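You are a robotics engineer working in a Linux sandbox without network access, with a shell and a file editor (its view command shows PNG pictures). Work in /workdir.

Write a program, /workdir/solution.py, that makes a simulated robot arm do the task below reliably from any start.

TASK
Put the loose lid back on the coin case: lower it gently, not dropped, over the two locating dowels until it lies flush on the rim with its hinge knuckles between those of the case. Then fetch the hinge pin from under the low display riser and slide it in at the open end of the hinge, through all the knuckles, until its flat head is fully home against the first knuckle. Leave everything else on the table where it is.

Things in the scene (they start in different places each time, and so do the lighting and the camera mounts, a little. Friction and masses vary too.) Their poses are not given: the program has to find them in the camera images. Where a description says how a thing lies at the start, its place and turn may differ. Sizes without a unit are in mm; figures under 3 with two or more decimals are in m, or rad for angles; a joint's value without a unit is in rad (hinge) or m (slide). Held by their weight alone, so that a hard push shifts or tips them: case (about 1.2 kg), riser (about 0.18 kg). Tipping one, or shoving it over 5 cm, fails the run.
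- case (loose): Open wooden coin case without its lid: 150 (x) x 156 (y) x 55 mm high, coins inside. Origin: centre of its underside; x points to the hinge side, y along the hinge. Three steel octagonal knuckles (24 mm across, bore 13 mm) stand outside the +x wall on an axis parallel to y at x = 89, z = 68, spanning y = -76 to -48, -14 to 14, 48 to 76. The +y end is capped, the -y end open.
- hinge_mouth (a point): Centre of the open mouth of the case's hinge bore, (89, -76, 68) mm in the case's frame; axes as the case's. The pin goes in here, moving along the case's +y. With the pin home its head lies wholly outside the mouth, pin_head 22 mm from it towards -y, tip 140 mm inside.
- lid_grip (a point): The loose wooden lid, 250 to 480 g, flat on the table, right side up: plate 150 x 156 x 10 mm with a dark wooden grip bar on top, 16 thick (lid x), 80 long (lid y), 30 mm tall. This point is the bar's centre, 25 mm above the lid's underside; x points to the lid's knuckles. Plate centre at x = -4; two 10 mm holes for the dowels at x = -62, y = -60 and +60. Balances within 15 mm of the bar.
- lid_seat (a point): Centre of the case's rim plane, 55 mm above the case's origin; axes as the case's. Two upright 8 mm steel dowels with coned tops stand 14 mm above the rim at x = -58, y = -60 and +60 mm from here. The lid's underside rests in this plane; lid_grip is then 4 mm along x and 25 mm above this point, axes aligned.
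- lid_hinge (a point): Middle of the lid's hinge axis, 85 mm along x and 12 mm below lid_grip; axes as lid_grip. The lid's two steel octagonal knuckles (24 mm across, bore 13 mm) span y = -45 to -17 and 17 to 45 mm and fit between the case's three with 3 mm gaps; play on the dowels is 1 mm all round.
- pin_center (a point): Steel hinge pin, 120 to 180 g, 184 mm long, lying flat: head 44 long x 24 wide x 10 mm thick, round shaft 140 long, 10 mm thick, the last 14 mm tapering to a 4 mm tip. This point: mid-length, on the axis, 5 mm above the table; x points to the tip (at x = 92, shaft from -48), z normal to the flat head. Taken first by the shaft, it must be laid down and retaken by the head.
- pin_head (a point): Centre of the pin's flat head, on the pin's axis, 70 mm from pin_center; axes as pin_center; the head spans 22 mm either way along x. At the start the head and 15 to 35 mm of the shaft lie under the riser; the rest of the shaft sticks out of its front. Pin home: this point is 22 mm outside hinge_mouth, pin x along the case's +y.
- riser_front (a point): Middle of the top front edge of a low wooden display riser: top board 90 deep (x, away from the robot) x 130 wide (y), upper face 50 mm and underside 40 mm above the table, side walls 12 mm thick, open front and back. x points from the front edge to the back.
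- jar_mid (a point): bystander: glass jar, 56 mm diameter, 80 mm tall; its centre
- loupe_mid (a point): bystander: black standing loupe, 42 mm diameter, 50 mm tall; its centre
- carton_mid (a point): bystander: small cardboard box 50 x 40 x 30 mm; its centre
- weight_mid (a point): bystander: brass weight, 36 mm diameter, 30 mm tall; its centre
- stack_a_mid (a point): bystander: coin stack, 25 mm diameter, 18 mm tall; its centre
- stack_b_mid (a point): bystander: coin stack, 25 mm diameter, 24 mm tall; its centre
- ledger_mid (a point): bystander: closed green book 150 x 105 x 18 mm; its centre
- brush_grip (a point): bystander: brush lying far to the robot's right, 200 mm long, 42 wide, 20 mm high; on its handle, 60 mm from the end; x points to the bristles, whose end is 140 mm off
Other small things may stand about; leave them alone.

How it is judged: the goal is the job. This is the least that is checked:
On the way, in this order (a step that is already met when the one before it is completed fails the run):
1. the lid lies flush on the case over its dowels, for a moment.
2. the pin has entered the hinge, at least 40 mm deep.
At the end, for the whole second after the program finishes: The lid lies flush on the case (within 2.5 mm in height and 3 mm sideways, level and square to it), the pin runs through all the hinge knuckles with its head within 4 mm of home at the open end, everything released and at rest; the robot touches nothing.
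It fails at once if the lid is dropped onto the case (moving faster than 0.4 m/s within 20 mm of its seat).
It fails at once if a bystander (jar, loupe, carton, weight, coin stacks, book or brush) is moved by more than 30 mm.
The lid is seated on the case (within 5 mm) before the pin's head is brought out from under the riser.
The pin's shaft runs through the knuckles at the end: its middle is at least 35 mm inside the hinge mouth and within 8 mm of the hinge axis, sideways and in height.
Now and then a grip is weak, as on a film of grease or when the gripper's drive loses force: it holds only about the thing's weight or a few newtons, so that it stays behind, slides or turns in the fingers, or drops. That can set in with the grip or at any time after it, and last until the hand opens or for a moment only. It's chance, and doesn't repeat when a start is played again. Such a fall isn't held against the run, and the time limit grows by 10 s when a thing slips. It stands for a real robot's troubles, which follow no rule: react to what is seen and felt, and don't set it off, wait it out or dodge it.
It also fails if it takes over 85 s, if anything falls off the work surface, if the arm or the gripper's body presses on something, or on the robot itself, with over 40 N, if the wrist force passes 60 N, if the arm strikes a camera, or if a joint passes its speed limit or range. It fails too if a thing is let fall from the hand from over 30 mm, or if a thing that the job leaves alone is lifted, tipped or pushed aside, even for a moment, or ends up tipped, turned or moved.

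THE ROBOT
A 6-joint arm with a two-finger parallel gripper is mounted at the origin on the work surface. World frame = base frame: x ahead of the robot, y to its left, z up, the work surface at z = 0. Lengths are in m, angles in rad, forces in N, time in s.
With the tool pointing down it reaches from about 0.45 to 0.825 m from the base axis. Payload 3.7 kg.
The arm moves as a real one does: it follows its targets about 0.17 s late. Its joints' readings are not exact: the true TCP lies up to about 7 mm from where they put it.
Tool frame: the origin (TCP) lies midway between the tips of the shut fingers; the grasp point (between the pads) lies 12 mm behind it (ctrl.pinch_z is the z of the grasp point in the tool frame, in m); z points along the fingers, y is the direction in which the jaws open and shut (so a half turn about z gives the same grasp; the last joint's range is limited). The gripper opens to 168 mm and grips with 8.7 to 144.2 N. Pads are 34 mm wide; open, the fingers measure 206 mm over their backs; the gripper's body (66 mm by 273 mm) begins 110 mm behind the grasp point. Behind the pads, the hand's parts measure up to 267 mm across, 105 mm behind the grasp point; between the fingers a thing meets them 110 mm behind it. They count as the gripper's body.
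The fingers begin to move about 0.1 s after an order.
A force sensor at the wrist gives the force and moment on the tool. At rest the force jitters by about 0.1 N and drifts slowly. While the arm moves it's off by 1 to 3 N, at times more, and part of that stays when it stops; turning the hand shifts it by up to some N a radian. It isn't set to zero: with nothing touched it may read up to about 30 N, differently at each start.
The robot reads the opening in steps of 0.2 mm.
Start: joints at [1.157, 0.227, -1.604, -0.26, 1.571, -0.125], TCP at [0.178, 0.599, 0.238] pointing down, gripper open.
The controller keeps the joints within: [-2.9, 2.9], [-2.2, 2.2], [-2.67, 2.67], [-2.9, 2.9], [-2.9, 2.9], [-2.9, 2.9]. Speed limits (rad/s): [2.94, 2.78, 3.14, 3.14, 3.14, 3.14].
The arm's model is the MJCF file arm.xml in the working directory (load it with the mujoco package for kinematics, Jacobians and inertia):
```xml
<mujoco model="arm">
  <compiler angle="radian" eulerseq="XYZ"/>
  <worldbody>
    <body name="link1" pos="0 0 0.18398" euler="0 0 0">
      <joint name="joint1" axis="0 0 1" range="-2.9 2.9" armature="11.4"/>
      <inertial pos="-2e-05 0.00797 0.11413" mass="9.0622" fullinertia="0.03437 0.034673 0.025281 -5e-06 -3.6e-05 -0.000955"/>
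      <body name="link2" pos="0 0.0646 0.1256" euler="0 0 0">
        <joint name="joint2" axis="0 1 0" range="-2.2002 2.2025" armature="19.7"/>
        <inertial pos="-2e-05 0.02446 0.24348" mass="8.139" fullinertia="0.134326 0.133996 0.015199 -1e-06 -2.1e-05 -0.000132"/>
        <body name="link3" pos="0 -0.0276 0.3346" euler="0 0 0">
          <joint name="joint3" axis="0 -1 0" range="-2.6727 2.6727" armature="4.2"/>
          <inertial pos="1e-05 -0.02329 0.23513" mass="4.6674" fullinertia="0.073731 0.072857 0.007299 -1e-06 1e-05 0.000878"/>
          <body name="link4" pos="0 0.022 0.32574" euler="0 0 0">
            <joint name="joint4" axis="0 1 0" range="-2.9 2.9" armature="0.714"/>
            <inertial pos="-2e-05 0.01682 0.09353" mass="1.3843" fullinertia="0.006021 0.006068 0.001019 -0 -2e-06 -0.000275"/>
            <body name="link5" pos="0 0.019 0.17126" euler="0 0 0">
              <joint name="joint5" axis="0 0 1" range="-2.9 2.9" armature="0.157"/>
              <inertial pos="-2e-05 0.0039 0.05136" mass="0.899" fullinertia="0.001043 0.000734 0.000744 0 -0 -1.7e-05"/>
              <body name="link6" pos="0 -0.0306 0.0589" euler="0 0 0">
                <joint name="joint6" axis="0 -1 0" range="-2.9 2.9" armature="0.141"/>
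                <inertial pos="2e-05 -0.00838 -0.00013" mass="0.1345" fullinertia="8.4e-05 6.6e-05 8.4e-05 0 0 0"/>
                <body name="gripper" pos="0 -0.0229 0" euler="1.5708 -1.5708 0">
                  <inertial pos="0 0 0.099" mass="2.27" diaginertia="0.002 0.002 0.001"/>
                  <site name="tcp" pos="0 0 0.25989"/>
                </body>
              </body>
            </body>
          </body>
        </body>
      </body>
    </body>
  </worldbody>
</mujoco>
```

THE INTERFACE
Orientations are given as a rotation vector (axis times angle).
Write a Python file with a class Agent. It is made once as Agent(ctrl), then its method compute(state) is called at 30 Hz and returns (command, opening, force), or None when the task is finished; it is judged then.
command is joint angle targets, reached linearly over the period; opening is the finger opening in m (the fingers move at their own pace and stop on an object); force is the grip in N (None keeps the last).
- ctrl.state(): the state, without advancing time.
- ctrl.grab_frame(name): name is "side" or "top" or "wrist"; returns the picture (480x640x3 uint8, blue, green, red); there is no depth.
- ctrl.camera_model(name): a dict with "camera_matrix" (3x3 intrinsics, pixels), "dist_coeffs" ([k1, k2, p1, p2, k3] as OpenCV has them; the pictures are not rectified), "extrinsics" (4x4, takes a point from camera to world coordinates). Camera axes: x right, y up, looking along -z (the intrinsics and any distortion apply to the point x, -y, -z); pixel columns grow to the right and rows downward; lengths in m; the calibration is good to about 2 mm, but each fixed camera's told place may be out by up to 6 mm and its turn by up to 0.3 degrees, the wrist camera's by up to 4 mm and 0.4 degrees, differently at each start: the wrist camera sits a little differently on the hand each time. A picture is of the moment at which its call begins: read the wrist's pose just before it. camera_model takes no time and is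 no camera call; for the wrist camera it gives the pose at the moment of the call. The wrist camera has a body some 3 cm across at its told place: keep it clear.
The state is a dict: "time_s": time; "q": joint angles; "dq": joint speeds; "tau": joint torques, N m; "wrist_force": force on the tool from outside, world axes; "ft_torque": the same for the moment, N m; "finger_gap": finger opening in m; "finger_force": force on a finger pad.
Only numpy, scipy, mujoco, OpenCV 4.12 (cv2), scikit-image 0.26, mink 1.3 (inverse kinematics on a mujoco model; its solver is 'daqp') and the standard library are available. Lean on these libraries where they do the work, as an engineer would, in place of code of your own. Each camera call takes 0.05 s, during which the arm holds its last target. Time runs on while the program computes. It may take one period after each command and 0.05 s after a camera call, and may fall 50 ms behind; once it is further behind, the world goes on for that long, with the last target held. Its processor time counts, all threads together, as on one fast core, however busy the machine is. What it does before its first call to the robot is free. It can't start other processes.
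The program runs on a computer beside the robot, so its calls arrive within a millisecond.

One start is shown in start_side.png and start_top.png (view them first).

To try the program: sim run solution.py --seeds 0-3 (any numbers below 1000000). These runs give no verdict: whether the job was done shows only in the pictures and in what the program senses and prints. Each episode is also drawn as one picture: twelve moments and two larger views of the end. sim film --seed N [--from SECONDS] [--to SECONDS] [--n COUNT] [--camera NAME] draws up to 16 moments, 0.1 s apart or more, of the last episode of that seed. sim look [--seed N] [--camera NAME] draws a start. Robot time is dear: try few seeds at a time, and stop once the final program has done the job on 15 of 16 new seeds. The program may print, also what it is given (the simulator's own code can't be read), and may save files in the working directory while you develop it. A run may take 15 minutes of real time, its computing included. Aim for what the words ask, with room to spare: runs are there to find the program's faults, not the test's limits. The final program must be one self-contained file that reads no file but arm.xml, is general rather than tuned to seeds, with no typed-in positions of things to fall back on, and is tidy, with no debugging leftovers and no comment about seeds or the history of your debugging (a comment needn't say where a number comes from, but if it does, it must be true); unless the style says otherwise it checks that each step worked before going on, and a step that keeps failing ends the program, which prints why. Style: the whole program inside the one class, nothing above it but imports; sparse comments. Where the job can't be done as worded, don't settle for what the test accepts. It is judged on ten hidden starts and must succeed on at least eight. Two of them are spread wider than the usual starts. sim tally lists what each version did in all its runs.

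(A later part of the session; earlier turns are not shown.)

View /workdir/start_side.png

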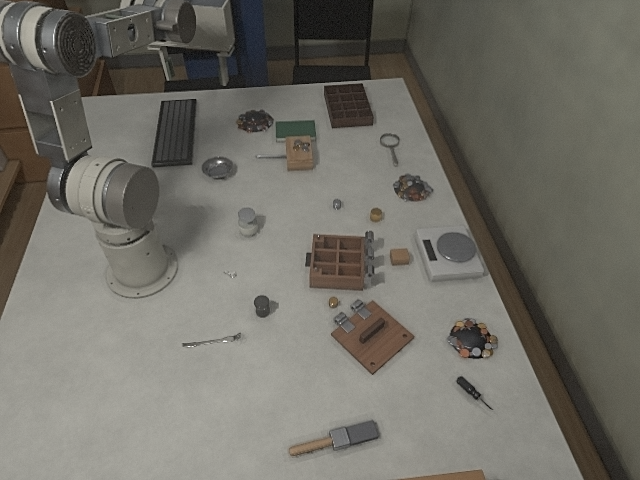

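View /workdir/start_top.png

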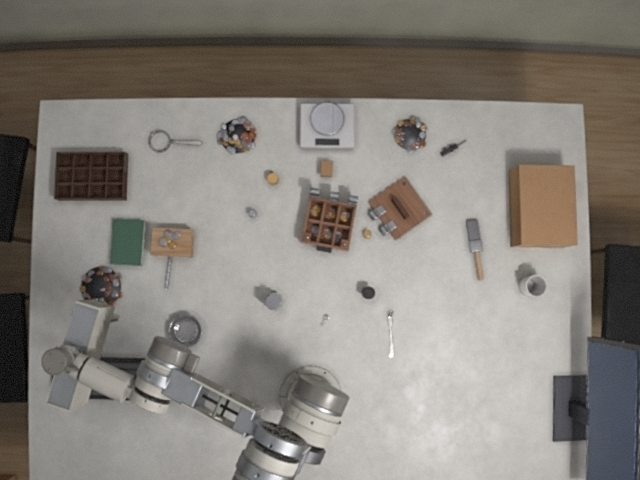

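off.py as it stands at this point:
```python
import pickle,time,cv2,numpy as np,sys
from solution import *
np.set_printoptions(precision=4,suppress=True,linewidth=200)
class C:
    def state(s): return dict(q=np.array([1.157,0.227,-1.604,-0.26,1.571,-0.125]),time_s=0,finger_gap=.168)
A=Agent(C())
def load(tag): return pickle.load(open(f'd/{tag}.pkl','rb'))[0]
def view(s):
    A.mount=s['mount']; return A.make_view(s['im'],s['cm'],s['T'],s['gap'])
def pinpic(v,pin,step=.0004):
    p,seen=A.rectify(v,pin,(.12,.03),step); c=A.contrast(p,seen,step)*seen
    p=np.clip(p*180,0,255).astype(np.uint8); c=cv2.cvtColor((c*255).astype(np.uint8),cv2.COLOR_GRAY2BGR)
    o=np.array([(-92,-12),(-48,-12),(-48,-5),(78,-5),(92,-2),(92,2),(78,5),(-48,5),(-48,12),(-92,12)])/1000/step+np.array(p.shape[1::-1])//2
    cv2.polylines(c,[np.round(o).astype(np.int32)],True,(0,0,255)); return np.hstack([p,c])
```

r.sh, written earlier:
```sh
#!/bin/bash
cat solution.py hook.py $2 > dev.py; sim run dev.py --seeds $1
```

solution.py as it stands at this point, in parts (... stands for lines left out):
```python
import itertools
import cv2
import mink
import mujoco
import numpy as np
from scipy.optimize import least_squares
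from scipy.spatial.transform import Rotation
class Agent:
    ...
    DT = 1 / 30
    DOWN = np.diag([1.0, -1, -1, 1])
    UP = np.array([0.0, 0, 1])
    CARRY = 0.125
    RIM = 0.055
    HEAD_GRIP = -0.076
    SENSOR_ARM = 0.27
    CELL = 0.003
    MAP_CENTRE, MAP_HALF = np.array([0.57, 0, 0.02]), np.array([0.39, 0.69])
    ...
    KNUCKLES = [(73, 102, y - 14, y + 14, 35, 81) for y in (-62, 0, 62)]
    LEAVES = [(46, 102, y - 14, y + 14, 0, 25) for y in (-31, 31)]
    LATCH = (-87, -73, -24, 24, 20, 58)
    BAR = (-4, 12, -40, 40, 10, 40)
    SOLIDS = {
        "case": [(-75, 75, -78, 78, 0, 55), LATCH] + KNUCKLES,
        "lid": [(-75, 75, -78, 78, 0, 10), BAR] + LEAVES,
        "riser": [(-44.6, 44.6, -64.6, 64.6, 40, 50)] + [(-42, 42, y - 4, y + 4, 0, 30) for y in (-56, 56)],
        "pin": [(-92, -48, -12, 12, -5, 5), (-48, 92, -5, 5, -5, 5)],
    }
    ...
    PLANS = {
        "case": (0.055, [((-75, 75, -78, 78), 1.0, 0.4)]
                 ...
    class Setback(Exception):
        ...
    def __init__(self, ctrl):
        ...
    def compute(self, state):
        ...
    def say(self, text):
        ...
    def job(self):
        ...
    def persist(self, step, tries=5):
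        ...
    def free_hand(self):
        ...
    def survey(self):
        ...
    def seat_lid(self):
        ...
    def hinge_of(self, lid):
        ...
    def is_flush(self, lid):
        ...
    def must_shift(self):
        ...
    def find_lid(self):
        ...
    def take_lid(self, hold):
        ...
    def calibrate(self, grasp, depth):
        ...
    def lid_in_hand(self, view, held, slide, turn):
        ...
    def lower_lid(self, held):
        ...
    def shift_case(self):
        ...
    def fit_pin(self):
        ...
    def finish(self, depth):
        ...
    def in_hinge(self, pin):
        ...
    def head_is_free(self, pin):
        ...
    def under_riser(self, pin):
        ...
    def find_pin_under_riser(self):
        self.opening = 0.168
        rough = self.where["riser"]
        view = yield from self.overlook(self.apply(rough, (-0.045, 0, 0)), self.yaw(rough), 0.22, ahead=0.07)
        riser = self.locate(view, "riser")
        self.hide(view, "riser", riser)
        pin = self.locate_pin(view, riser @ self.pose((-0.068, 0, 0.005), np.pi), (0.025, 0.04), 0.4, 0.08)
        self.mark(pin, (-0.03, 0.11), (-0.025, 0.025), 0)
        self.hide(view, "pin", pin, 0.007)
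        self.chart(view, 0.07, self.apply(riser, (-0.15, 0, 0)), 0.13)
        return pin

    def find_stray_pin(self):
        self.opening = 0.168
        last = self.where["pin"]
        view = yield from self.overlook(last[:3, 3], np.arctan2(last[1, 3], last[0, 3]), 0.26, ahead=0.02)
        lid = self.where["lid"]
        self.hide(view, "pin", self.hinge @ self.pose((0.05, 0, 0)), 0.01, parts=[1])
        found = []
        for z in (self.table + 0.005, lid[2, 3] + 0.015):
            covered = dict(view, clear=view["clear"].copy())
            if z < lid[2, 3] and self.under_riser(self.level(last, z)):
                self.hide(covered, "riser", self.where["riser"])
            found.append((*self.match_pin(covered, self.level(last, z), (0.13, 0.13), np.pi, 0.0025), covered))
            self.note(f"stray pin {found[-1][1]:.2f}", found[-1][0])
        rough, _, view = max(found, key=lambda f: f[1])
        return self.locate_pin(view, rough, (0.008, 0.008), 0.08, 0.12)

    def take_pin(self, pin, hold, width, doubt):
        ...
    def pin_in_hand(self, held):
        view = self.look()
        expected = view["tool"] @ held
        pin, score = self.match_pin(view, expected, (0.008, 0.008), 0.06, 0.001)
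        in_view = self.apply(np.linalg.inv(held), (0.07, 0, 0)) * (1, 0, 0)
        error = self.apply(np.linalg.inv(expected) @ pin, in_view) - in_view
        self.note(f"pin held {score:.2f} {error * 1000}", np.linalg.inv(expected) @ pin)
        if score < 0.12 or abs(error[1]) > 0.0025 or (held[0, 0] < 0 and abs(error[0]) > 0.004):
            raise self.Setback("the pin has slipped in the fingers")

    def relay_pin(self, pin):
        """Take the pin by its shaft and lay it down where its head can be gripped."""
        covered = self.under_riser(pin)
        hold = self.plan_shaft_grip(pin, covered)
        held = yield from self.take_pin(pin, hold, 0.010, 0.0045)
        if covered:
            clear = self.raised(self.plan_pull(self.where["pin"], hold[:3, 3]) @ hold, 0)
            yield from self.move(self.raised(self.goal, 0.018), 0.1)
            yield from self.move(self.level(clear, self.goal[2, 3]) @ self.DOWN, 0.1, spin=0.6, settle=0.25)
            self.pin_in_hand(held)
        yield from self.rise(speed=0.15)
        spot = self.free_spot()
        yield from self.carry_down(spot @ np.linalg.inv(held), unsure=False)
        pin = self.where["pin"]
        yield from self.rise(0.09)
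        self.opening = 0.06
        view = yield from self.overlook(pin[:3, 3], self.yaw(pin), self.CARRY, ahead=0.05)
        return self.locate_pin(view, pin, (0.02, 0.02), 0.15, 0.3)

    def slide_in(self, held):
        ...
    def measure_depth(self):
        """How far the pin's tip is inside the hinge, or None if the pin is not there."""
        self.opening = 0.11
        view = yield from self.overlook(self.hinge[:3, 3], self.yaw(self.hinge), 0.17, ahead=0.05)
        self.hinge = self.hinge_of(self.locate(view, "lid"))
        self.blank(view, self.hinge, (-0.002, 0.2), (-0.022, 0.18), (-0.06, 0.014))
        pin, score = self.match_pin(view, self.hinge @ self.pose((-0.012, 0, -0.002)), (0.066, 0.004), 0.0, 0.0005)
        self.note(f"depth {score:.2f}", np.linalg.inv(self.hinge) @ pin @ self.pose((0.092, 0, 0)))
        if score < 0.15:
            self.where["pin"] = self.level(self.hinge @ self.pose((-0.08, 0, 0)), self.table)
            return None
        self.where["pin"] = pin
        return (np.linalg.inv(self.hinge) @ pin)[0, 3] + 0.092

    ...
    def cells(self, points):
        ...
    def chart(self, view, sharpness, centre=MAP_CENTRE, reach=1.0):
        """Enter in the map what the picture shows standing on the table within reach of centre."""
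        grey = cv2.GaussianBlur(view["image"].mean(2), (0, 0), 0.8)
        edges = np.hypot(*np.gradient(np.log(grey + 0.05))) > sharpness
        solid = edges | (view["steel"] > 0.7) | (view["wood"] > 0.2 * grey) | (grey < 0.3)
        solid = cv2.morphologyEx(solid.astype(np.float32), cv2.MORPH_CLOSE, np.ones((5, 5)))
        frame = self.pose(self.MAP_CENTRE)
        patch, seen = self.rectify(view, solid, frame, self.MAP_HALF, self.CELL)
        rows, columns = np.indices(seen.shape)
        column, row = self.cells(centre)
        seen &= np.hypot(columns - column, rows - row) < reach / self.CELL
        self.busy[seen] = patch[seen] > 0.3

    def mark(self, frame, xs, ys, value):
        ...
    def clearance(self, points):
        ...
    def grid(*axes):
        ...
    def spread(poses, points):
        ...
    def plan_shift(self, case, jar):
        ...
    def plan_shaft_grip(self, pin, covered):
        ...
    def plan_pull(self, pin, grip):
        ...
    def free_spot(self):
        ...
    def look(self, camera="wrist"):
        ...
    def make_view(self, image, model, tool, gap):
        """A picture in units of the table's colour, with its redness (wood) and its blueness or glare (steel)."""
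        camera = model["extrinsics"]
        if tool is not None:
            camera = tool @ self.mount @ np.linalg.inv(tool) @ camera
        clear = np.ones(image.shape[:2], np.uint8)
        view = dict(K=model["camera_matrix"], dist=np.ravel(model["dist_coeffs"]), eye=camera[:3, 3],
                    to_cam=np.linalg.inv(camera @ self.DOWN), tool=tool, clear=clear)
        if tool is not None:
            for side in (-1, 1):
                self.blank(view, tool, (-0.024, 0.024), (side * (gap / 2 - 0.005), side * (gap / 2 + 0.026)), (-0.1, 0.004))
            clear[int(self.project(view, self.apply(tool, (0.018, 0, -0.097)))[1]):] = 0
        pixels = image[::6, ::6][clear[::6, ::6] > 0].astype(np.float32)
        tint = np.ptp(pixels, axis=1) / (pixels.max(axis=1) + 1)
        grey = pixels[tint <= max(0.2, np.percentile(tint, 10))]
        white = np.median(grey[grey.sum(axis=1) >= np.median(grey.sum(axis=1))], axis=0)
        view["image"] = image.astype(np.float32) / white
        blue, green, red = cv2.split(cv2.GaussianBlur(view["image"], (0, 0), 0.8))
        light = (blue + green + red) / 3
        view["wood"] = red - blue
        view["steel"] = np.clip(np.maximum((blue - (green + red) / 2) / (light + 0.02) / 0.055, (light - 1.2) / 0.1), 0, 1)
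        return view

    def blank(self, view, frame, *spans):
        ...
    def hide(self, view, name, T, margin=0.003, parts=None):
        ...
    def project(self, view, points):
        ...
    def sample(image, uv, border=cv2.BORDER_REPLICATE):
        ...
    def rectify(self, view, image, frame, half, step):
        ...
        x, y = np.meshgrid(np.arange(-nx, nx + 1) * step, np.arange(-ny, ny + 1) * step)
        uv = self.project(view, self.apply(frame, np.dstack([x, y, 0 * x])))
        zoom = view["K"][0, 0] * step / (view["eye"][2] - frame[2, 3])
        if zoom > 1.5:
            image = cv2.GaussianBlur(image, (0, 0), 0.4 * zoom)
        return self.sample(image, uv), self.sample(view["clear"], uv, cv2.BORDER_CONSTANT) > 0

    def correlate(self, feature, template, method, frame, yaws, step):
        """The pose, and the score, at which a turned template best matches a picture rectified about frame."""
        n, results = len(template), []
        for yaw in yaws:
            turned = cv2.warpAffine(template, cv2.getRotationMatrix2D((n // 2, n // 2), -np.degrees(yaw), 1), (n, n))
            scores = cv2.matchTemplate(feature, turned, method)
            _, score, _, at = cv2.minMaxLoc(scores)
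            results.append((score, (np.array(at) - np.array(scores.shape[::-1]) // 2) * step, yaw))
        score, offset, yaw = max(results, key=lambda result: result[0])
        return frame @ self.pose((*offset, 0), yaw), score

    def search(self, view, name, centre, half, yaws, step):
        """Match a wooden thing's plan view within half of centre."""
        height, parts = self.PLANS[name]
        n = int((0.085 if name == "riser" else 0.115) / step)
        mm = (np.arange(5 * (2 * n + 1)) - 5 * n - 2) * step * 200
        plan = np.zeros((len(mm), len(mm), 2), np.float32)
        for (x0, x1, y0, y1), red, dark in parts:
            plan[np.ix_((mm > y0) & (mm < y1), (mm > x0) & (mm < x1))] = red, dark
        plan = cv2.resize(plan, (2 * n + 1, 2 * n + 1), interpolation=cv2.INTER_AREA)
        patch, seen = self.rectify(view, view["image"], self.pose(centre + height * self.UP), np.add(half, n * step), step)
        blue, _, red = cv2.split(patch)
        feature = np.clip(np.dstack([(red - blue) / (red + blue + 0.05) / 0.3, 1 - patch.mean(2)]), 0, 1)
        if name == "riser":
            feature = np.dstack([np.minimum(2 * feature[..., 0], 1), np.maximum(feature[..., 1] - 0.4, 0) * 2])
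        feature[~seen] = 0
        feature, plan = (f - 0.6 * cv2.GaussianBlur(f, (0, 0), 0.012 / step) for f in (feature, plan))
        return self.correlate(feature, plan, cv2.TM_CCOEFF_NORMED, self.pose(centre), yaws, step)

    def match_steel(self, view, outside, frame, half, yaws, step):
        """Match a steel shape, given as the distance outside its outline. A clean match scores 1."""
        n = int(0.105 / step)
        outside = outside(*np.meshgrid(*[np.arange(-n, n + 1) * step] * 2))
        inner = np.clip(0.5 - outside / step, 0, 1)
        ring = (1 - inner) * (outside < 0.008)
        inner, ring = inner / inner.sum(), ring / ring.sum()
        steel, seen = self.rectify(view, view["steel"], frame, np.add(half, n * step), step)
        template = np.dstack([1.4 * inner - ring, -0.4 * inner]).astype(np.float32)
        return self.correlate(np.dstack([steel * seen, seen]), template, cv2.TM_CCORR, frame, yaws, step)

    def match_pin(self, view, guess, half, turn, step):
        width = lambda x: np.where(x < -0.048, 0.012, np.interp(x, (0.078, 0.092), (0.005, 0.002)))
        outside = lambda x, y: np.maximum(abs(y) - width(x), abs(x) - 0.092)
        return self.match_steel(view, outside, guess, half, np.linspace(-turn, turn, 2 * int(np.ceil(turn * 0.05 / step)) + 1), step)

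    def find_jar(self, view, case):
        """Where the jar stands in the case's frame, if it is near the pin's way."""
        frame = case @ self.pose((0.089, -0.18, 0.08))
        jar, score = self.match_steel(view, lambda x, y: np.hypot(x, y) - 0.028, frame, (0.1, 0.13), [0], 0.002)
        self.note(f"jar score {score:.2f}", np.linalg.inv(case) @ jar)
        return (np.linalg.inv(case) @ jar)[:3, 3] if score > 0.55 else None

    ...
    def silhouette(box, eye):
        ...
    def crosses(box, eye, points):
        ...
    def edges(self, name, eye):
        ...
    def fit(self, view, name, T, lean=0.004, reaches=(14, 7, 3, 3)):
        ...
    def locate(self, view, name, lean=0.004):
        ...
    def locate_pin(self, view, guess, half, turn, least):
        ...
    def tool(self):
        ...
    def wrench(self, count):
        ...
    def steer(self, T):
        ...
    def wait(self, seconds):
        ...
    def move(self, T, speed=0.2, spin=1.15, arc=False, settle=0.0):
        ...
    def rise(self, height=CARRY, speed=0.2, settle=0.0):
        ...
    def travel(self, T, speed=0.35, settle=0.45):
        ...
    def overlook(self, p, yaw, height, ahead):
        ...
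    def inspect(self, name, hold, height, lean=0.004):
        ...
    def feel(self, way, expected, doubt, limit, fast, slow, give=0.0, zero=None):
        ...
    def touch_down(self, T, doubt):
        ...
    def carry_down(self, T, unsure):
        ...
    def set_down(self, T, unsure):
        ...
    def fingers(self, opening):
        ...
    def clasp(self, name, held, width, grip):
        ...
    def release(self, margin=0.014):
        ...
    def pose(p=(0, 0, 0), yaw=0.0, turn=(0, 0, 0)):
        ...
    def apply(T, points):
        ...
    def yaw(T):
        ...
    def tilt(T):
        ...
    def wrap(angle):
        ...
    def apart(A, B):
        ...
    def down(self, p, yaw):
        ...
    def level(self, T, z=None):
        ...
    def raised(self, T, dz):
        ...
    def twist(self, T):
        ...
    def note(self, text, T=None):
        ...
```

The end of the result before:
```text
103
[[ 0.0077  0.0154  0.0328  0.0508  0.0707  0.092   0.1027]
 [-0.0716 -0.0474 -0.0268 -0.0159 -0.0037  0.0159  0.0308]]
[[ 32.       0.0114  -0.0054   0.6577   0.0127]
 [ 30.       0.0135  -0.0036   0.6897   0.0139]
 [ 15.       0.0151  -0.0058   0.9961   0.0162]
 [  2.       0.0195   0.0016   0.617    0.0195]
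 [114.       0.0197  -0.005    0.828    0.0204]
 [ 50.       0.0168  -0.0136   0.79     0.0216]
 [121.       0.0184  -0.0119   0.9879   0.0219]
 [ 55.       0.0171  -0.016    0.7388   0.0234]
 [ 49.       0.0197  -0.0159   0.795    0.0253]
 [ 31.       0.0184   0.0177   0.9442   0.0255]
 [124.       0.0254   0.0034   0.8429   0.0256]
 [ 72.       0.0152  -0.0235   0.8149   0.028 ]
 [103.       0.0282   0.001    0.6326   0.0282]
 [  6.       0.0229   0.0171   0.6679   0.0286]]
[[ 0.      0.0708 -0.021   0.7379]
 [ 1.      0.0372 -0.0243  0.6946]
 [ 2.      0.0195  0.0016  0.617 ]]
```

```bash
cd /workdir; cat > ed.py <<'E'
s=open('solution.py').read()
def rep(a,b):
    global s
    assert a in s,a
    s=s.replace(a,b)
def between(a,b,new):
    global s
    i=s.index(a); j=s.index(b,i); s=s[:i]+new+s[j:]
def save(): open('solution.py','w').write(s)
E
python - <<'E'
from ed import *
between("    def correlate(","    def search(",'''    def correlate(self, feature, template, method, frame, yaws, step):
        """The pose, and the score, at which template(yaw) best matches a picture rectified about frame."""
        results = []
        for yaw in yaws:
            scores = cv2.matchTemplate(feature, template(yaw), method)
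            _, score, _, at = cv2.minMaxLoc(scores)
            results.append((score, (np.array(at) - np.array(scores.shape[::-1]) // 2) * step, yaw))
        score, offset, yaw = max(results, key=lambda result: result[0])
        return frame @ self.pose((*offset, 0), yaw), score

''')
rep("""        return self.correlate(feature, plan, cv2.TM_CCOEFF_NORMED, self.pose(centre), yaws, step)
""","""        turned = lambda yaw: cv2.warpAffine(plan, cv2.getRotationMatrix2D((n, n), -np.degrees(yaw), 1), plan.shape[:2])
        return self.correlate(feature, turned, cv2.TM_CCOEFF_NORMED, self.pose(centre), yaws, step)
""")
between("    def match_steel(","    def match_pin(",'''    def match_outline(self, view, outside, size, frame, half, yaws, step):
        """Match a shape, given as the distance outside it, to the picture's edges of like direction."""
        nx, ny = np.round(np.array(size) / step).astype(int)
        shades, seen = self.rectify(view, view["shades"], frame, np.add(half, (nx * step, ny * step)), step)
        dy, dx = np.gradient(shades, axis=(0, 1))
        slope = dx + 1j * dy
        power = (abs(slope) ** 2).sum(2) + 1e-9
        strength = seen * power ** 0.5 / (power ** 0.5 + 0.025)
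        doubled = (slope ** 2).sum(2) / power * strength
        feature = np.dstack([doubled.real, doubled.imag, strength, seen]).astype(np.float32)
        grid = (np.arange(-nx, nx + 1) + 1j * np.arange(-ny, ny + 1)[:, None]) * step

        def template(yaw):
            turned = grid * np.exp(-1j * yaw)
            distance = outside(turned.real, turned.imag)
            dy, dx = np.gradient(distance / step)
            band = np.exp(-(distance / max(0.8 * step, 0.0007)) ** 2) * (np.hypot(dx, dy) < 1.2)
            ring = (distance > 0.007) & (distance < 0.013)
            band, normal = band / band.sum(), (dx + 1j * dy) ** 2
            return np.dstack([band * normal.real, band * normal.imag, -0.3 * ring / ring.sum(), -0.15 * band]).astype(np.float32)

        return self.correlate(feature, template, cv2.TM_CCORR, frame, yaws, step)

''')
between("        width = lambda x: np.where","    def find_jar(",'''        shaft = lambda x, y: np.maximum(abs(y) - np.interp(x, (0.078, 0.092), (0.005, 0.002)), abs(x - 0.01) - 0.082)
        outside = lambda x, y: np.minimum(shaft(x, y), np.maximum(abs(y) - 0.012, abs(x + 0.07) - 0.022))
        size = 0.108, min(0.026 + 0.1 * turn, 0.108)
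        yaws = np.linspace(-turn, turn, 2 * int(np.ceil(turn * 0.05 / step)) + 1)
        return self.match_outline(view, outside, size, guess, half, yaws, step)

''')
rep("self.match_steel(view, lambda x, y: np.hypot(x, y) - 0.028, frame, (0.1, 0.13), [0], 0.002)","self.match_outline(view, lambda x, y: np.hypot(x, y) - 0.028, (0.042, 0.042), frame, (0.1, 0.13), [0], 0.0012)")
between('        view["steel"] = ','        return view\n','''        view["shades"] = np.dstack([np.log(light + 0.05), 3 * np.clip((blue - (green + red) / 2) / (light + 0.02), -0.1, 0.1)])
''')
rep("with its redness (wood) and its blueness or glare (steel).","with its redness (wood) and its brightness and tint (shades).")
between('        grey = cv2.GaussianBlur(view["image"].mean(2)','        solid = cv2.morphologyEx','''        light, tint = cv2.split(view["shades"])
        solid = (np.hypot(*np.gradient(light)) > sharpness) | (tint > 0.12) | (tint < -0.29) | (light < -1.05)
''')
save()
E
cat > t6.py <<'E'
from off import *
o=[]
def draw(s,v,T):
    im=s['im'].copy()
    q=np.array([(-92,-12,0),(-48,-12,0),(-48,-5,0),(78,-5,0),(92,-2,0),(92,2,0),(78,5,0),(-48,5,0),(-48,12,0),(-92,12,0)])/1000
    im=cv2.resize(im,None,fx=2,fy=2,interpolation=cv2.INTER_CUBIC); uv=A.project(v,A.apply(T,q))*2+.5
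    cv2.polylines(im,[np.round(uv).astype(np.int32)],True,(0,0,255)); c=int(np.clip(uv[:,0].mean(),160,1120)); o.append(im[:720,c-160:c+160])
for tag,i in (('5342',8),('0282',9)):
    s=load(tag)[i]; v=view(s); A.where=dict(s['known']); r=A.locate(v,'riser'); A.hide(v,'riser',r); t=time.time()
    T,sc=A.match_pin(v,r @ A.pose((-0.068, 0, 0.005), np.pi), (0.025, 0.04), 0.4,.0015); A.note(f'under {sc:.2f} {time.time()-t:.2f}',np.linalg.inv(r)@T); draw(s,v,T)
S=load('5342')
for i in (9,12,13):
    s=S[i]; v=view(s); t=time.time()
    if i==9: A.hide(v,'riser',s['known']['riser'],.004)
    T,sc=A.match_pin(v,s['known']['pin'],*(((.008,.008),.03,.0008) if i!=12 else ((.02,.02),.15,.0015))); A.note(f'{i} {sc:.2f} {time.time()-t:.2f}',np.linalg.inv(s['known']['pin'])@T); draw(s,v,T)
for i in (10,11,14,16,20):
    s=S[i]; v=view(s); e=s['T']@s['load'][1]; t=time.time(); T,sc=A.match_pin(v,e,(.008,.008),.06,.001); A.note(f'held {sc:.2f} {time.time()-t:.2f}',np.linalg.inv(e)@T); draw(s,v,T)
for i in (17,2):
    s=S[i]; v=view(s); t=time.time(); g=A.pose((.70,-.24,.001),0) if i==17 else A.pose((.55,-.06,.001))
    T,sc=A.match_pin(v,g,(.13,.13),np.pi,.0025); A.note(f'stray {sc:.2f} {time.time()-t:.2f}',T); draw(s,v,T)
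cv2.imwrite('m.png',np.vstack([np.hstack(o[:6]),np.hstack(o[6:12])]))
for tag,i,c in (('5342',2,(.33,-.17)),('0282',9,(.38,.15)),('0282',1,(.38,.15))):
    s=load(tag)[i]; v=view(s)
    for r in (.026,.027,.028,.029,.030):
        T,sc=A.match_outline(v,lambda x,y:np.hypot(x,y)-r,(.044,.044),A.pose((*c,.076)),(.1,.1),[0],.0012); A.note(f'jar {r} {sc:.2f}',T)
E
python t6.py
```

View /workdir/m.png

```text
  0.0 s     riser 1.00  [608.9 233.4  -3.7] [  0.02  -0.09 -38.55]
  0.0 s     under 0.31 0.11  [-77.   3.   5.] [   0.      0.   -171.81]
  0.0 s     riser 1.00  [538.8 369.5  -4.9] [ 0.07  0.02 20.33]
  0.0 s     under 0.27 0.11  [-65.   -7.5   5. ] [  0.     0.   170.18]
  0.0 s     9 0.32 0.02  [ 1.6 -1.6  0. ] [0.   0.   0.86]
  0.0 s     12 0.44 0.03  [-6.  0. -0.] [-0.  0. -0.]
  0.0 s     13 0.42 0.02  [-0.8  0.   0. ] [ 0.  0. -0.]
  0.0 s     held 0.16 0.03  [ 1. -1.  0.] [ 0.    0.   -1.15]
  0.0 s     held 0.23 0.03  [ 1.  0. -0.] [ 0.  0. -0.]
  0.0 s     held 0.36 0.03  [2. 0. 0.] [0. 0. 0.]
  0.0 s     held 0.31 0.03  [ 2. -0.  0.] [ 0.  0. -0.]
  0.0 s     held 0.32 0.03  [ 2. -1.  0.] [-0.  0. -0.]
  0.0 s     stray 0.45 0.55  [ 715. -260.    1.] [ 0.    0.   57.14]
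  0.0 s     stray 0.24 0.55  [597.5   2.5   1. ] [  0.     0.   168.57]
  0.0 s     jar 0.026 0.16  [ 291.6 -179.6   76. ] [0. 0. 0.]
  0.0 s     jar 0.027 0.15  [ 290.4 -180.8   76. ] [0. 0. 0.]
  0.0 s     jar 0.028 0.13  [ 290.4 -182.    76. ] [0. 0. 0.]
  0.0 s     jar 0.029 0.11  [ 337.2 -152.    76. ] [0. 0. 0.]
  0.0 s     jar 0.03 0.08  [ 298.8 -176.    76. ] [0. 0. 0.]
  0.0 s     jar 0.026 0.11  [372.8 178.8  76. ] [0. 0. 0.]
  0.0 s     jar 0.027 0.08  [375.2 177.6  76. ] [0. 0. 0.]
  0.0 s     jar 0.028 0.07  [375.2 177.6  76. ] [0. 0. 0.]
  0.0 s     jar 0.029 0.07  [372.8 169.2  76. ] [0. 0. 0.]
  0.0 s     jar 0.03 0.07  [374. 174.  76.] [0. 0. 0.]
  0.0 s     jar 0.026 0.14  [400.4 138.   76. ] [0. 0. 0.]
  0.0 s     jar 0.027 0.13  [399.2 138.   76. ] [0. 0. 0.]
  0.0 s     jar 0.028 0.13  [406.4 133.2  76. ] [0. 0. 0.]
  0.0 s     jar 0.029 0.12  [405.2 133.2  76. ] [0. 0. 0.]
  0.0 s     jar 0.03 0.11  [404.  133.2  76. ] [0. 0. 0.]
```

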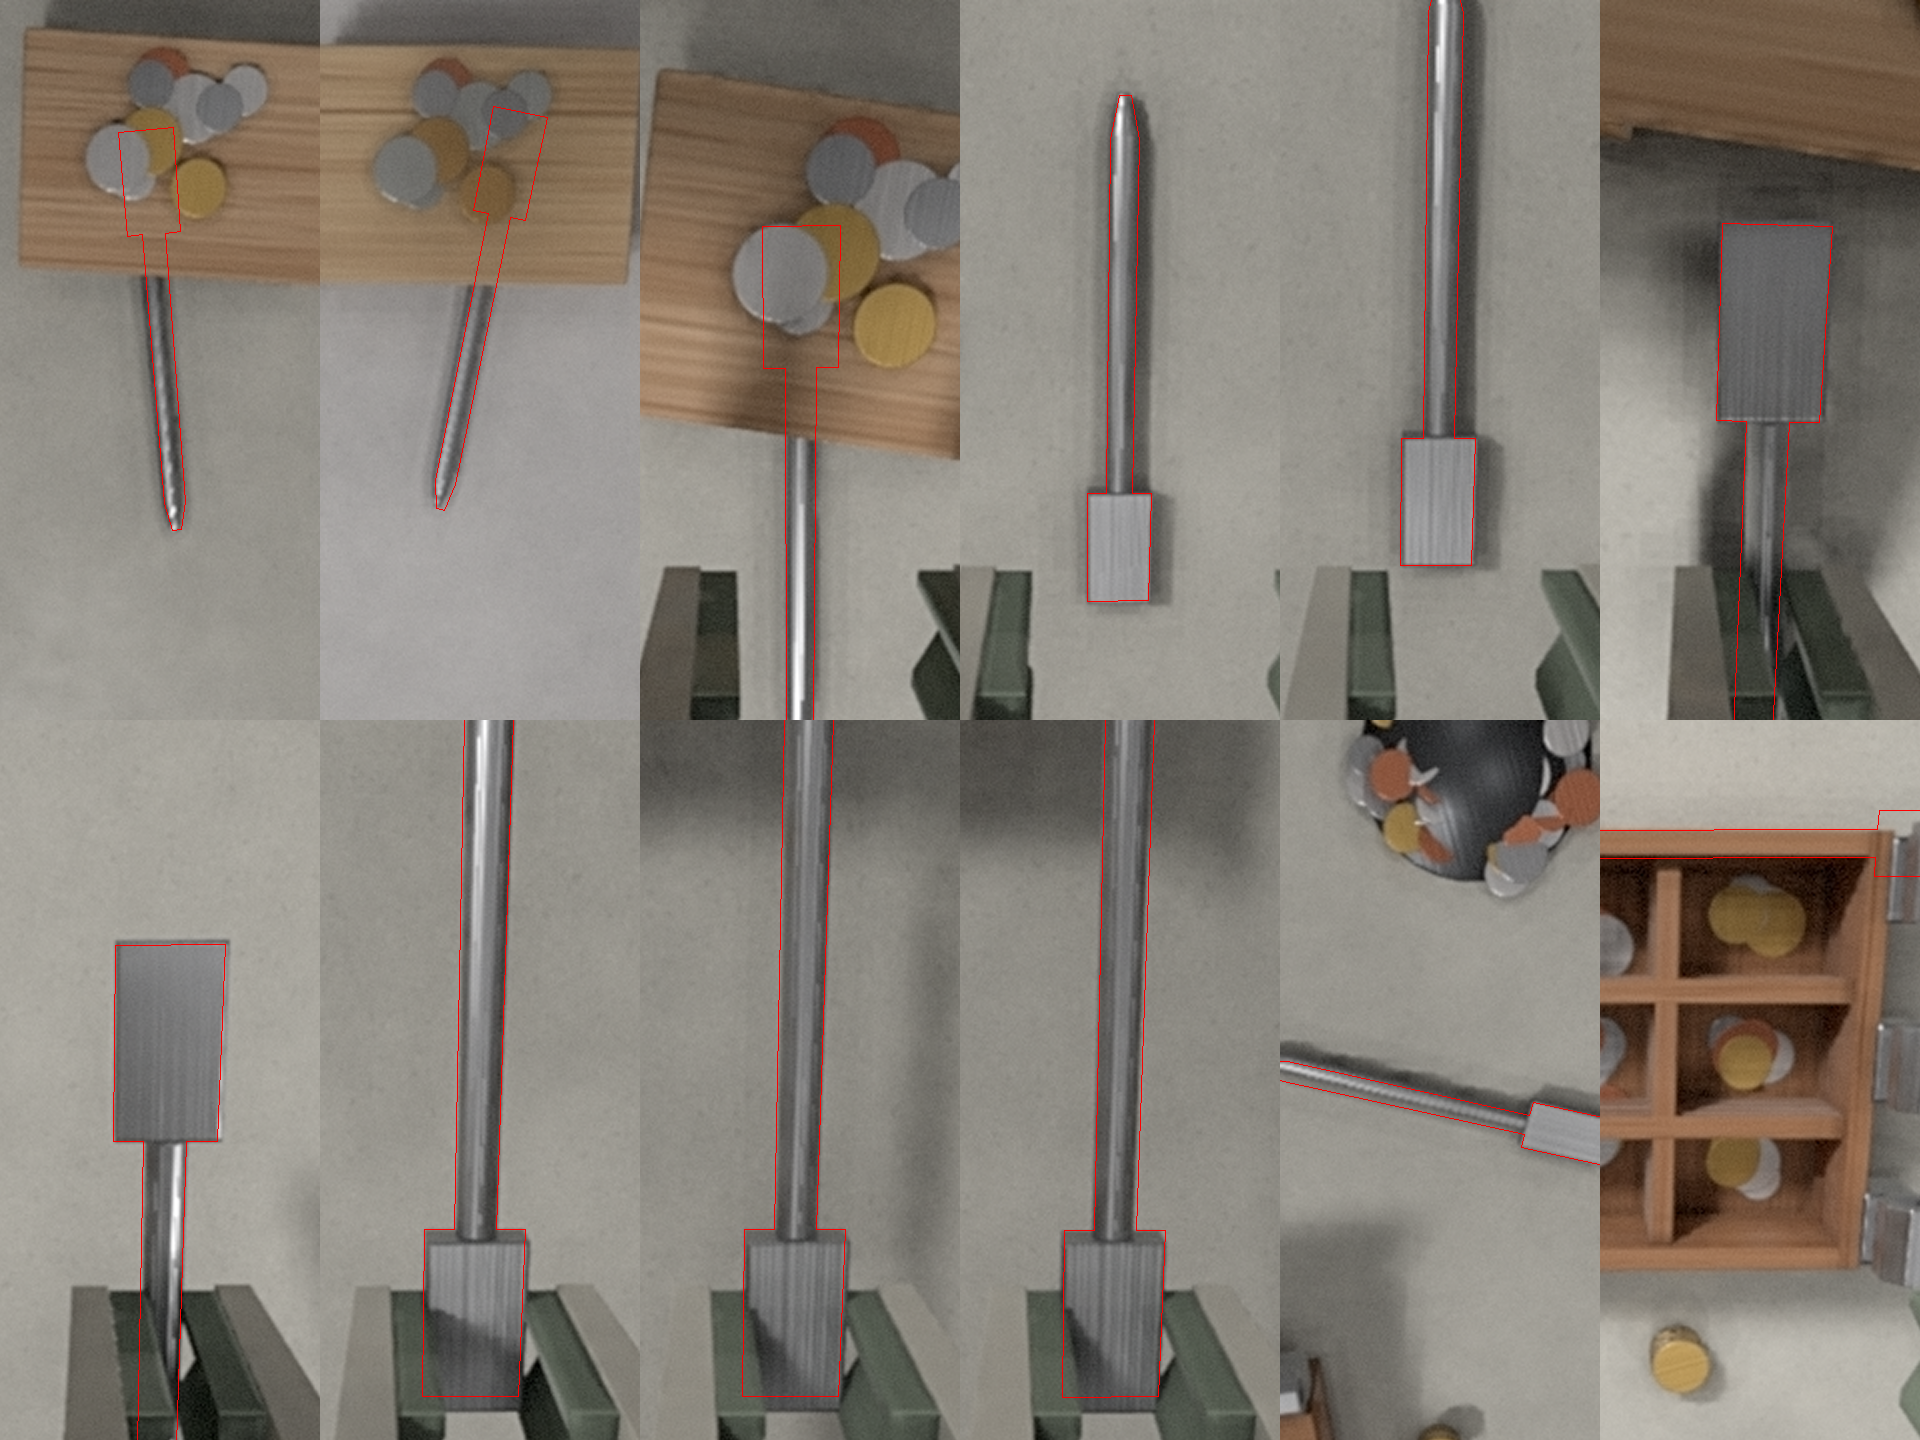

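```bash
cd /workdir; python - <<'E'
from off import *
o=[]
for tag,i,c in (('0282',9,(.375,.178)),('0282',1,(.40,.138))):
    s=load(tag)[i]; v=view(s)
    for r in (.022,.023,.024,.025,.026,.028):
        T,sc=A.match_outline(v,lambda x,y:np.hypot(x,y)-r,(.044,.044),A.pose((*c,.076)),(.05,.05),[0],.001); A.note(f'jar {r} {sc:.2f}',T)
    p,seen=A.rectify(v,v['image'],A.pose((*c,.076)),(.08,.08),.0004); p[~seen]*=.6; o.append(np.clip(p*180,0,255).astype(np.uint8))
cv2.imwrite('m.png',np.hstack(o))
E
```

View /workdir/m.png

```text
  0.0 s     jar 0.022 0.10  [356. 148.  76.] [0. 0. 0.]
  0.0 s     jar 0.023 0.09  [356. 147.  76.] [0. 0. 0.]
  0.0 s     jar 0.024 0.09  [355. 146.  76.] [0. 0. 0.]
  0.0 s     jar 0.025 0.09  [355. 145.  76.] [0. 0. 0.]
  0.0 s     jar 0.026 0.11  [373. 178.  76.] [0. 0. 0.]
  0.0 s     jar 0.028 0.07  [353. 142.  76.] [0. 0. 0.]
  0.0 s     jar 0.022 0.15  [404. 141.  76.] [0. 0. 0.]
  0.0 s     jar 0.023 0.14  [402. 141.  76.] [0. 0. 0.]
  0.0 s     jar 0.024 0.15  [402. 139.  76.] [0. 0. 0.]
  0.0 s     jar 0.025 0.15  [401. 139.  76.] [0. 0. 0.]
  0.0 s     jar 0.026 0.14  [400. 139.  76.] [0. 0. 0.]
  0.0 s     jar 0.028 0.12  [406. 134.  76.] [0. 0. 0.]
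```

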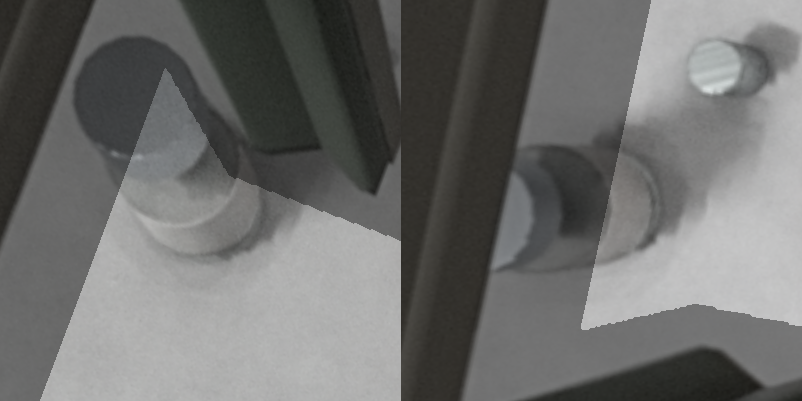

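```bash
cd /workdir; python - <<'E'
from ed import *
rep("np.hypot(x, y) - 0.028, (0.042, 0.042), frame, (0.1, 0.13), [0], 0.0012)","np.hypot(x, y) - 0.0265, (0.042, 0.042), frame, (0.1, 0.13), [0], 0.0015)")
rep("if score > 0.55 else None","if score > 0.25 else None")
rep("        return self.match_outline(view, outside, size, guess, half, yaws, step)\n","        top, score = self.match_outline(view, outside, size, self.raised(guess, 0.004), half, yaws, step)\n        return self.raised(top, -0.004), score\n")
rep("(0.025, 0.04), 0.4, 0.08)","(0.025, 0.04), 0.4, 0.12)")
rep("(0.008, 0.008), 0.08, 0.12)","(0.008, 0.008), 0.08, 0.2)")
rep("(0.02, 0.02), 0.15, 0.3)","(0.02, 0.02), 0.15, 0.25)")
rep("if score < 0.12 or abs","if score < 0.07 or abs")
rep("        if score < 0.15:\n","        if score < 0.06:\n")
rep("self.pose((-0.012, 0, -0.002)), (0.066","self.pose((-0.012, 0, -0.001)), (0.066")
save()
E
./r.sh 1,32,99
```

```text
seed 1: ran (61.97 s, 0.47 s of it while the program computed)
  peaks (forces smoothed over 0.04 s; joint_speed as a share of its limit): {'wrist_N': 19.51, 'joint_speed': 0.66}
  printed:
    TAG 0282
      0.0 s     top lid 0.90  [ 475. -470.    0.] [ 0.  0. 40.]
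      0.0 s     top case 0.81  [570. 120.   0.] [ 0.  0. 12.]
      0.0 s     top riser 0.75  [535. 390.   0.] [ 0.  0. 21.]
      2.8 s     case 0.86  [571.5 105.8  -6. ] [-0.01  0.17  9.7 ]
      2.8 s     jar score 0.22  [ 102.5 -232.5   80. ] [0. 0. 0.]
      2.8 s     flush [-55. -55. -55.]  [ 476.5 -484.2   -6. ] [ 0.  0. 40.]
      5.0 s     case 1.00  [576.6 106.   -4.8] [-0.13  0.25  9.71]
      7.3 s     lid 0.94  [ 476.8 -481.    -5. ] [ 0.39 -0.   37.93]
     11.2 s     touch late -0.0011762413314777148
     11.7 s     gap 0.0158
     11.7 s     mount  [ 0.   2.3 -0.4] [0.   0.   0.15]
     12.9 s     held 0.89  [-0.1  0.2 -0.6] [0.54 0.21 0.03]
     16.1 s     held 0.70  [ 0.   0.1 -0.3] [0.49 0.57 0.02]
     16.1 s     hover 1.00  [0.  0.3 0.6] [ 0.   -0.    0.05]
     19.9 s     seat late -0.0018575329251358172
     21.7 s     lid 0.91  [574.9 104.6  51.5] [0.17 0.1  9.51]
     21.7 s     flush [0.9583 0.9583 0.9583]  [574.9 104.6  51.5] [0.   0.   9.51]
     25.2 s     lid 0.91  [576.1 101.5  51.4] [-0.23 -0.01  9.52]
     25.2 s  the lid is seated
     27.5 s     riser 1.00  [538.8 369.5  -4.9] [ 0.09  0.02 20.34]
     27.5 s     pin 0.27  [481.9 340.4   0.1] [   0.      0.   -169.48]
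     28.6 s     closer 0.26  [-1.6 -1.6  0. ] [0. 0. 0.]
     31.6 s     touch late -0.0015348736301800114
     32.0 s     gap 0.0087
     32.0 s     pull [-0.088  0.     0.   ] cost 0.000
     33.7 s     pin held 0.13 [1. 0. 0.]  [1. 0. 0.] [ 0.  0. -0.]
     34.6 s     spot [ 0.6   -0.115  1.737] room 0.067
     36.6 s     pin held 0.29 [ 0.  0. -0.]  [ 0.  0. -0.] [-0.  0. -0.]
     40.1 s     laid late 0.00014811647648643733
     44.5 s     pin 0.40  [ 603.8 -119.     1.3] [-0.02  0.01 99.51]
     45.3 s     closer 0.35  [ 1.6 -0.8  0. ] [0.   0.   0.86]
     48.1 s     touch late -8.115233167740876e-05
     48.6 s     gap 0.0234
     50.4 s     pin held 0.29 [ 2.  1. -0.]  [ 2.  1. -0.] [ 0.  0. -0.]
     51.4 s     pin held 0.29 [-0.9988  0.8819 -0.    ]  [-1.  1. -0.] [0.   0.   1.15]
     58.6 s     home late 0.001310378319614336
     58.6 s     tip [142.0979  -1.751   -0.0354]
     60.6 s     lid 0.86  [576.2 103.   52.2] [0.21 0.11 9.32]
     60.6 s     depth 0.08  [140.5   0.5  -1. ] [ 0.  0. -0.]
     60.6 s  the pin is home
seed 32: ran (56.07 s, 0.48 s of it while the program computed)
  peaks (forces smoothed over 0.04 s; joint_speed as a share of its limit): {'wrist_N': 20.79, 'joint_speed': 0.66}
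  printed:
    TAG 6812
      0.0 s     top lid 0.85  [450. 320.   0.] [  0.   0. -40.]
      0.0 s     top case 0.75  [ 455. -100.    0.] [ 0.  0. -6.]
      0.0 s     top riser 0.78  [ 540. -415.    0.] [  0.   0. -28.]
      3.2 s     case 0.86  [ 452.1 -109.8   -4.6] [ 0.14  0.18 -5.12]
      3.2 s     jar score 0.09  [ 144.5 -247.5   80. ] [0. 0. 0.]
      3.2 s     flush [-55. -55. -55.]  [447.1 310.2  -4.6] [  0.   0. -40.]
      5.2 s     case 1.00  [ 452.8 -110.2   -3.4] [ 0.17  0.25 -5.09]
      7.2 s     lid 0.91  [454.6 303.4  -3.6] [ -0.36   0.29 -43.82]
     11.3 s     touch late -0.0002765942994757478
     11.9 s     gap 0.0158
     11.9 s     mount  [0.  0.4 0.5] [ 0.    0.   -0.22]
     13.1 s     held 0.89  [ 0.  -0.1 -0.1] [-0.55 -0.1   0.03]
     15.5 s     held 0.82  [ 0.  -0.1 -0.2] [-0.38 -0.37  0.08]
     15.5 s     hover 1.00  [ 0.1 -0.1  0.5] [ 0.01  0.01 -0.09]
     19.1 s     seat late -0.0017196693369308028
     20.9 s     lid 0.97  [ 454.2 -109.8   52.1] [-0.19  0.05 -4.91]
     20.9 s     flush [1.0111 1.0111 1.0111]  [ 454.2 -109.8   52.1] [ 0.    0.   -4.91]
     20.9 s  the lid is seated
     22.9 s     riser 1.00  [ 534.5 -428.8   -5.3] [  0.09   0.   -30.12]
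     22.9 s     pin 0.25  [ 480.9 -397.7   -0.3] [  0.    0.  146.6]
     24.0 s     closer 0.23  [-2.4  6.4  0. ] [0.   0.   0.86]
     26.9 s     touch late -0.001655082695432561
     27.4 s     gap 0.0087
     27.4 s     pull [-0.0877  0.075  -0.2618] cost 0.466
     29.4 s     pin held 0.14 [ 0. -0.  0.]  [ 0. -0.  0.] [0. 0. 0.]
     30.2 s     spot [ 0.645  -0.28    1.8778] room 0.062
     31.3 s     pin held 0.28 [-1. -0.  0.]  [-1. -0.  0.] [0. 0. 0.]
     34.9 s     laid late 0.0005168901609621246
     39.3 s     pin 0.43  [ 646.  -282.9    0.7] [ -0.02   0.01 107.6 ]
     40.1 s     closer 0.45  [ 2.4 -0.8  0. ] [0.   0.   0.86]
     42.9 s     touch late -0.00019081871479528084
     43.4 s     gap 0.0234
     45.2 s     pin held 0.29 [ 1.  0. -0.]  [ 1.  0. -0.] [-0.  0.  0.]
     46.2 s     pin held 0.29 [ 2.0012  0.1173 -0.    ]  [2. 0. 0.] [ 0.    0.   -1.15]
     52.8 s     home late 0.00047365017299469403
     52.8 s     tip [140.5277   0.0106  -0.0407]
     54.7 s     lid 0.88  [ 454.8 -108.6   52.4] [ 0.21  0.36 -4.81]
     54.7 s     depth 0.10  [139.   -0.5  -1. ] [0. 0. 0.]
     54.7 s  the pin is home
seed 99: ran (63.98 s, 0.55 s of it while the program computed)
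  peaks (forces smoothed over 0.04 s; joint_speed as a share of its limit): {'wrist_N': 19.1, 'joint_speed': 0.66}
  printed:
    TAG 1471
      0.0 s     top lid 0.86  [580. 340.   0.] [  0.   0. 168.]
      0.0 s     top case 0.76  [600. 115.   0.] [ 0.  0. 12.]
      0.0 s     top riser 0.78  [ 665. -230.    0.] [ 0.  0. 21.]
      2.9 s     case 0.91  [596.6 102.9  -7.6] [0.01 0.22 9.99]
      2.9 s     jar score 0.30  [  95.  -166.5   80. ] [0. 0. 0.]
      2.9 s     jar [ 0.095  -0.1665  0.08  ] shift [-0.015   0.005  -0.2793] travel 0.044 gap 0.003 crowding 0.000
      2.9 s     flush [-55. -55. -55.]  [576.6 327.9  -7.6] [  0.   0. 168.]
      5.1 s     case 1.00  [595.3 104.6  -6.6] [-0.17  0.04 10.  ]
      7.9 s     lid 0.85  [582.6 330.   -7.2] [  0.28  -0.25 170.55]
     11.1 s     touch late -0.0034748040735089053
     11.7 s     gap 0.0158
     11.7 s     mount  [ 0.  -2.1 -2.6] [ 0.    0.   -0.07]
     12.9 s     held 0.92  [-0.2  0.   0.6] [ 0.69 -1.05 -0.08]
     15.7 s     held 0.79  [-0.1  0.2  0.2] [ 0.42 -0.42  0.03]
     15.7 s     hover 1.00  [0.  0.2 0. ] [ 0.02 -0.01 -0.1 ]
     19.4 s     seat late -0.001302212406201382
     19.4 s  turning the case a little: the jar stands in the pin's way
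     24.3 s     lid 0.87  [579.7 106.   51.6] [-0.18 -0.18 -6.  ]
     24.3 s     flush [0.6793 0.6793 0.6793]  [579.7 106.   51.6] [ 0.  0. -6.]
     27.8 s     lid 0.87  [580.2 105.6  51.5] [-0.26 -0.02 -6.04]
     27.8 s  the lid is seated
     29.4 s     riser 1.00  [ 661.2 -240.5   -5.3] [ 0.07  0.11 21.83]
     29.4 s     pin 0.27  [ 595.  -270.2   -0.3] [   0.      0.   -145.08]
     30.4 s     closer 0.24  [-2.4  3.2  0. ] [ 0.    0.   -1.72]
     33.4 s     touch late -0.0016742717505481425
     33.9 s     gap 0.0087
     33.9 s     pull [-0.0805 -0.02   -0.1047] cost 0.208
     35.5 s     pin held 0.19 [-1. -0.  0.]  [-1. -0.  0.] [-0.  0. -0.]
     36.4 s     spot [ 0.45   -0.295   1.4653] room 0.060
     38.5 s     pin held 0.30 [-1. -0. -0.]  [-1.  0. -0.] [-0.  0. -0.]
     41.7 s     laid late -0.0006178036667213727
     46.1 s     pin 0.48  [ 450.1 -294.9    1.8] [-0.01  0.01 83.95]
     46.9 s     closer 0.45  [ 0.  -0.8 -0. ] [-0.  0.  0.]
     49.8 s     touch late 3.1296456554717744e-05
     50.3 s     gap 0.0234
     52.7 s     pin held 0.35 [ 2. -0.  0.]  [2. 0. 0.] [-0.  0. -0.]
     53.7 s     pin held 0.34 [2. 0. 0.]  [2. 0. 0.] [ 0.  0. -0.]
     60.7 s     home late 0.003014571822652745
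     60.7 s     tip [143.5279  -0.1057   0.0057]
     62.6 s     lid 0.80  [580.9 107.1  52.3] [ 0.09 -0.02 -5.96]
     62.6 s     depth 0.09  [141.    0.5  -1. ] [0. 0. 0.]
     62.6 s  the pin is home
seed 1 drawn, picture: /workdir/pics/film_9_1.png
seed 32 drawn, picture: /workdir/pics/film_9_32.png
seed 99 drawn, picture: /workdir/pics/film_9_99.png
3 run
```

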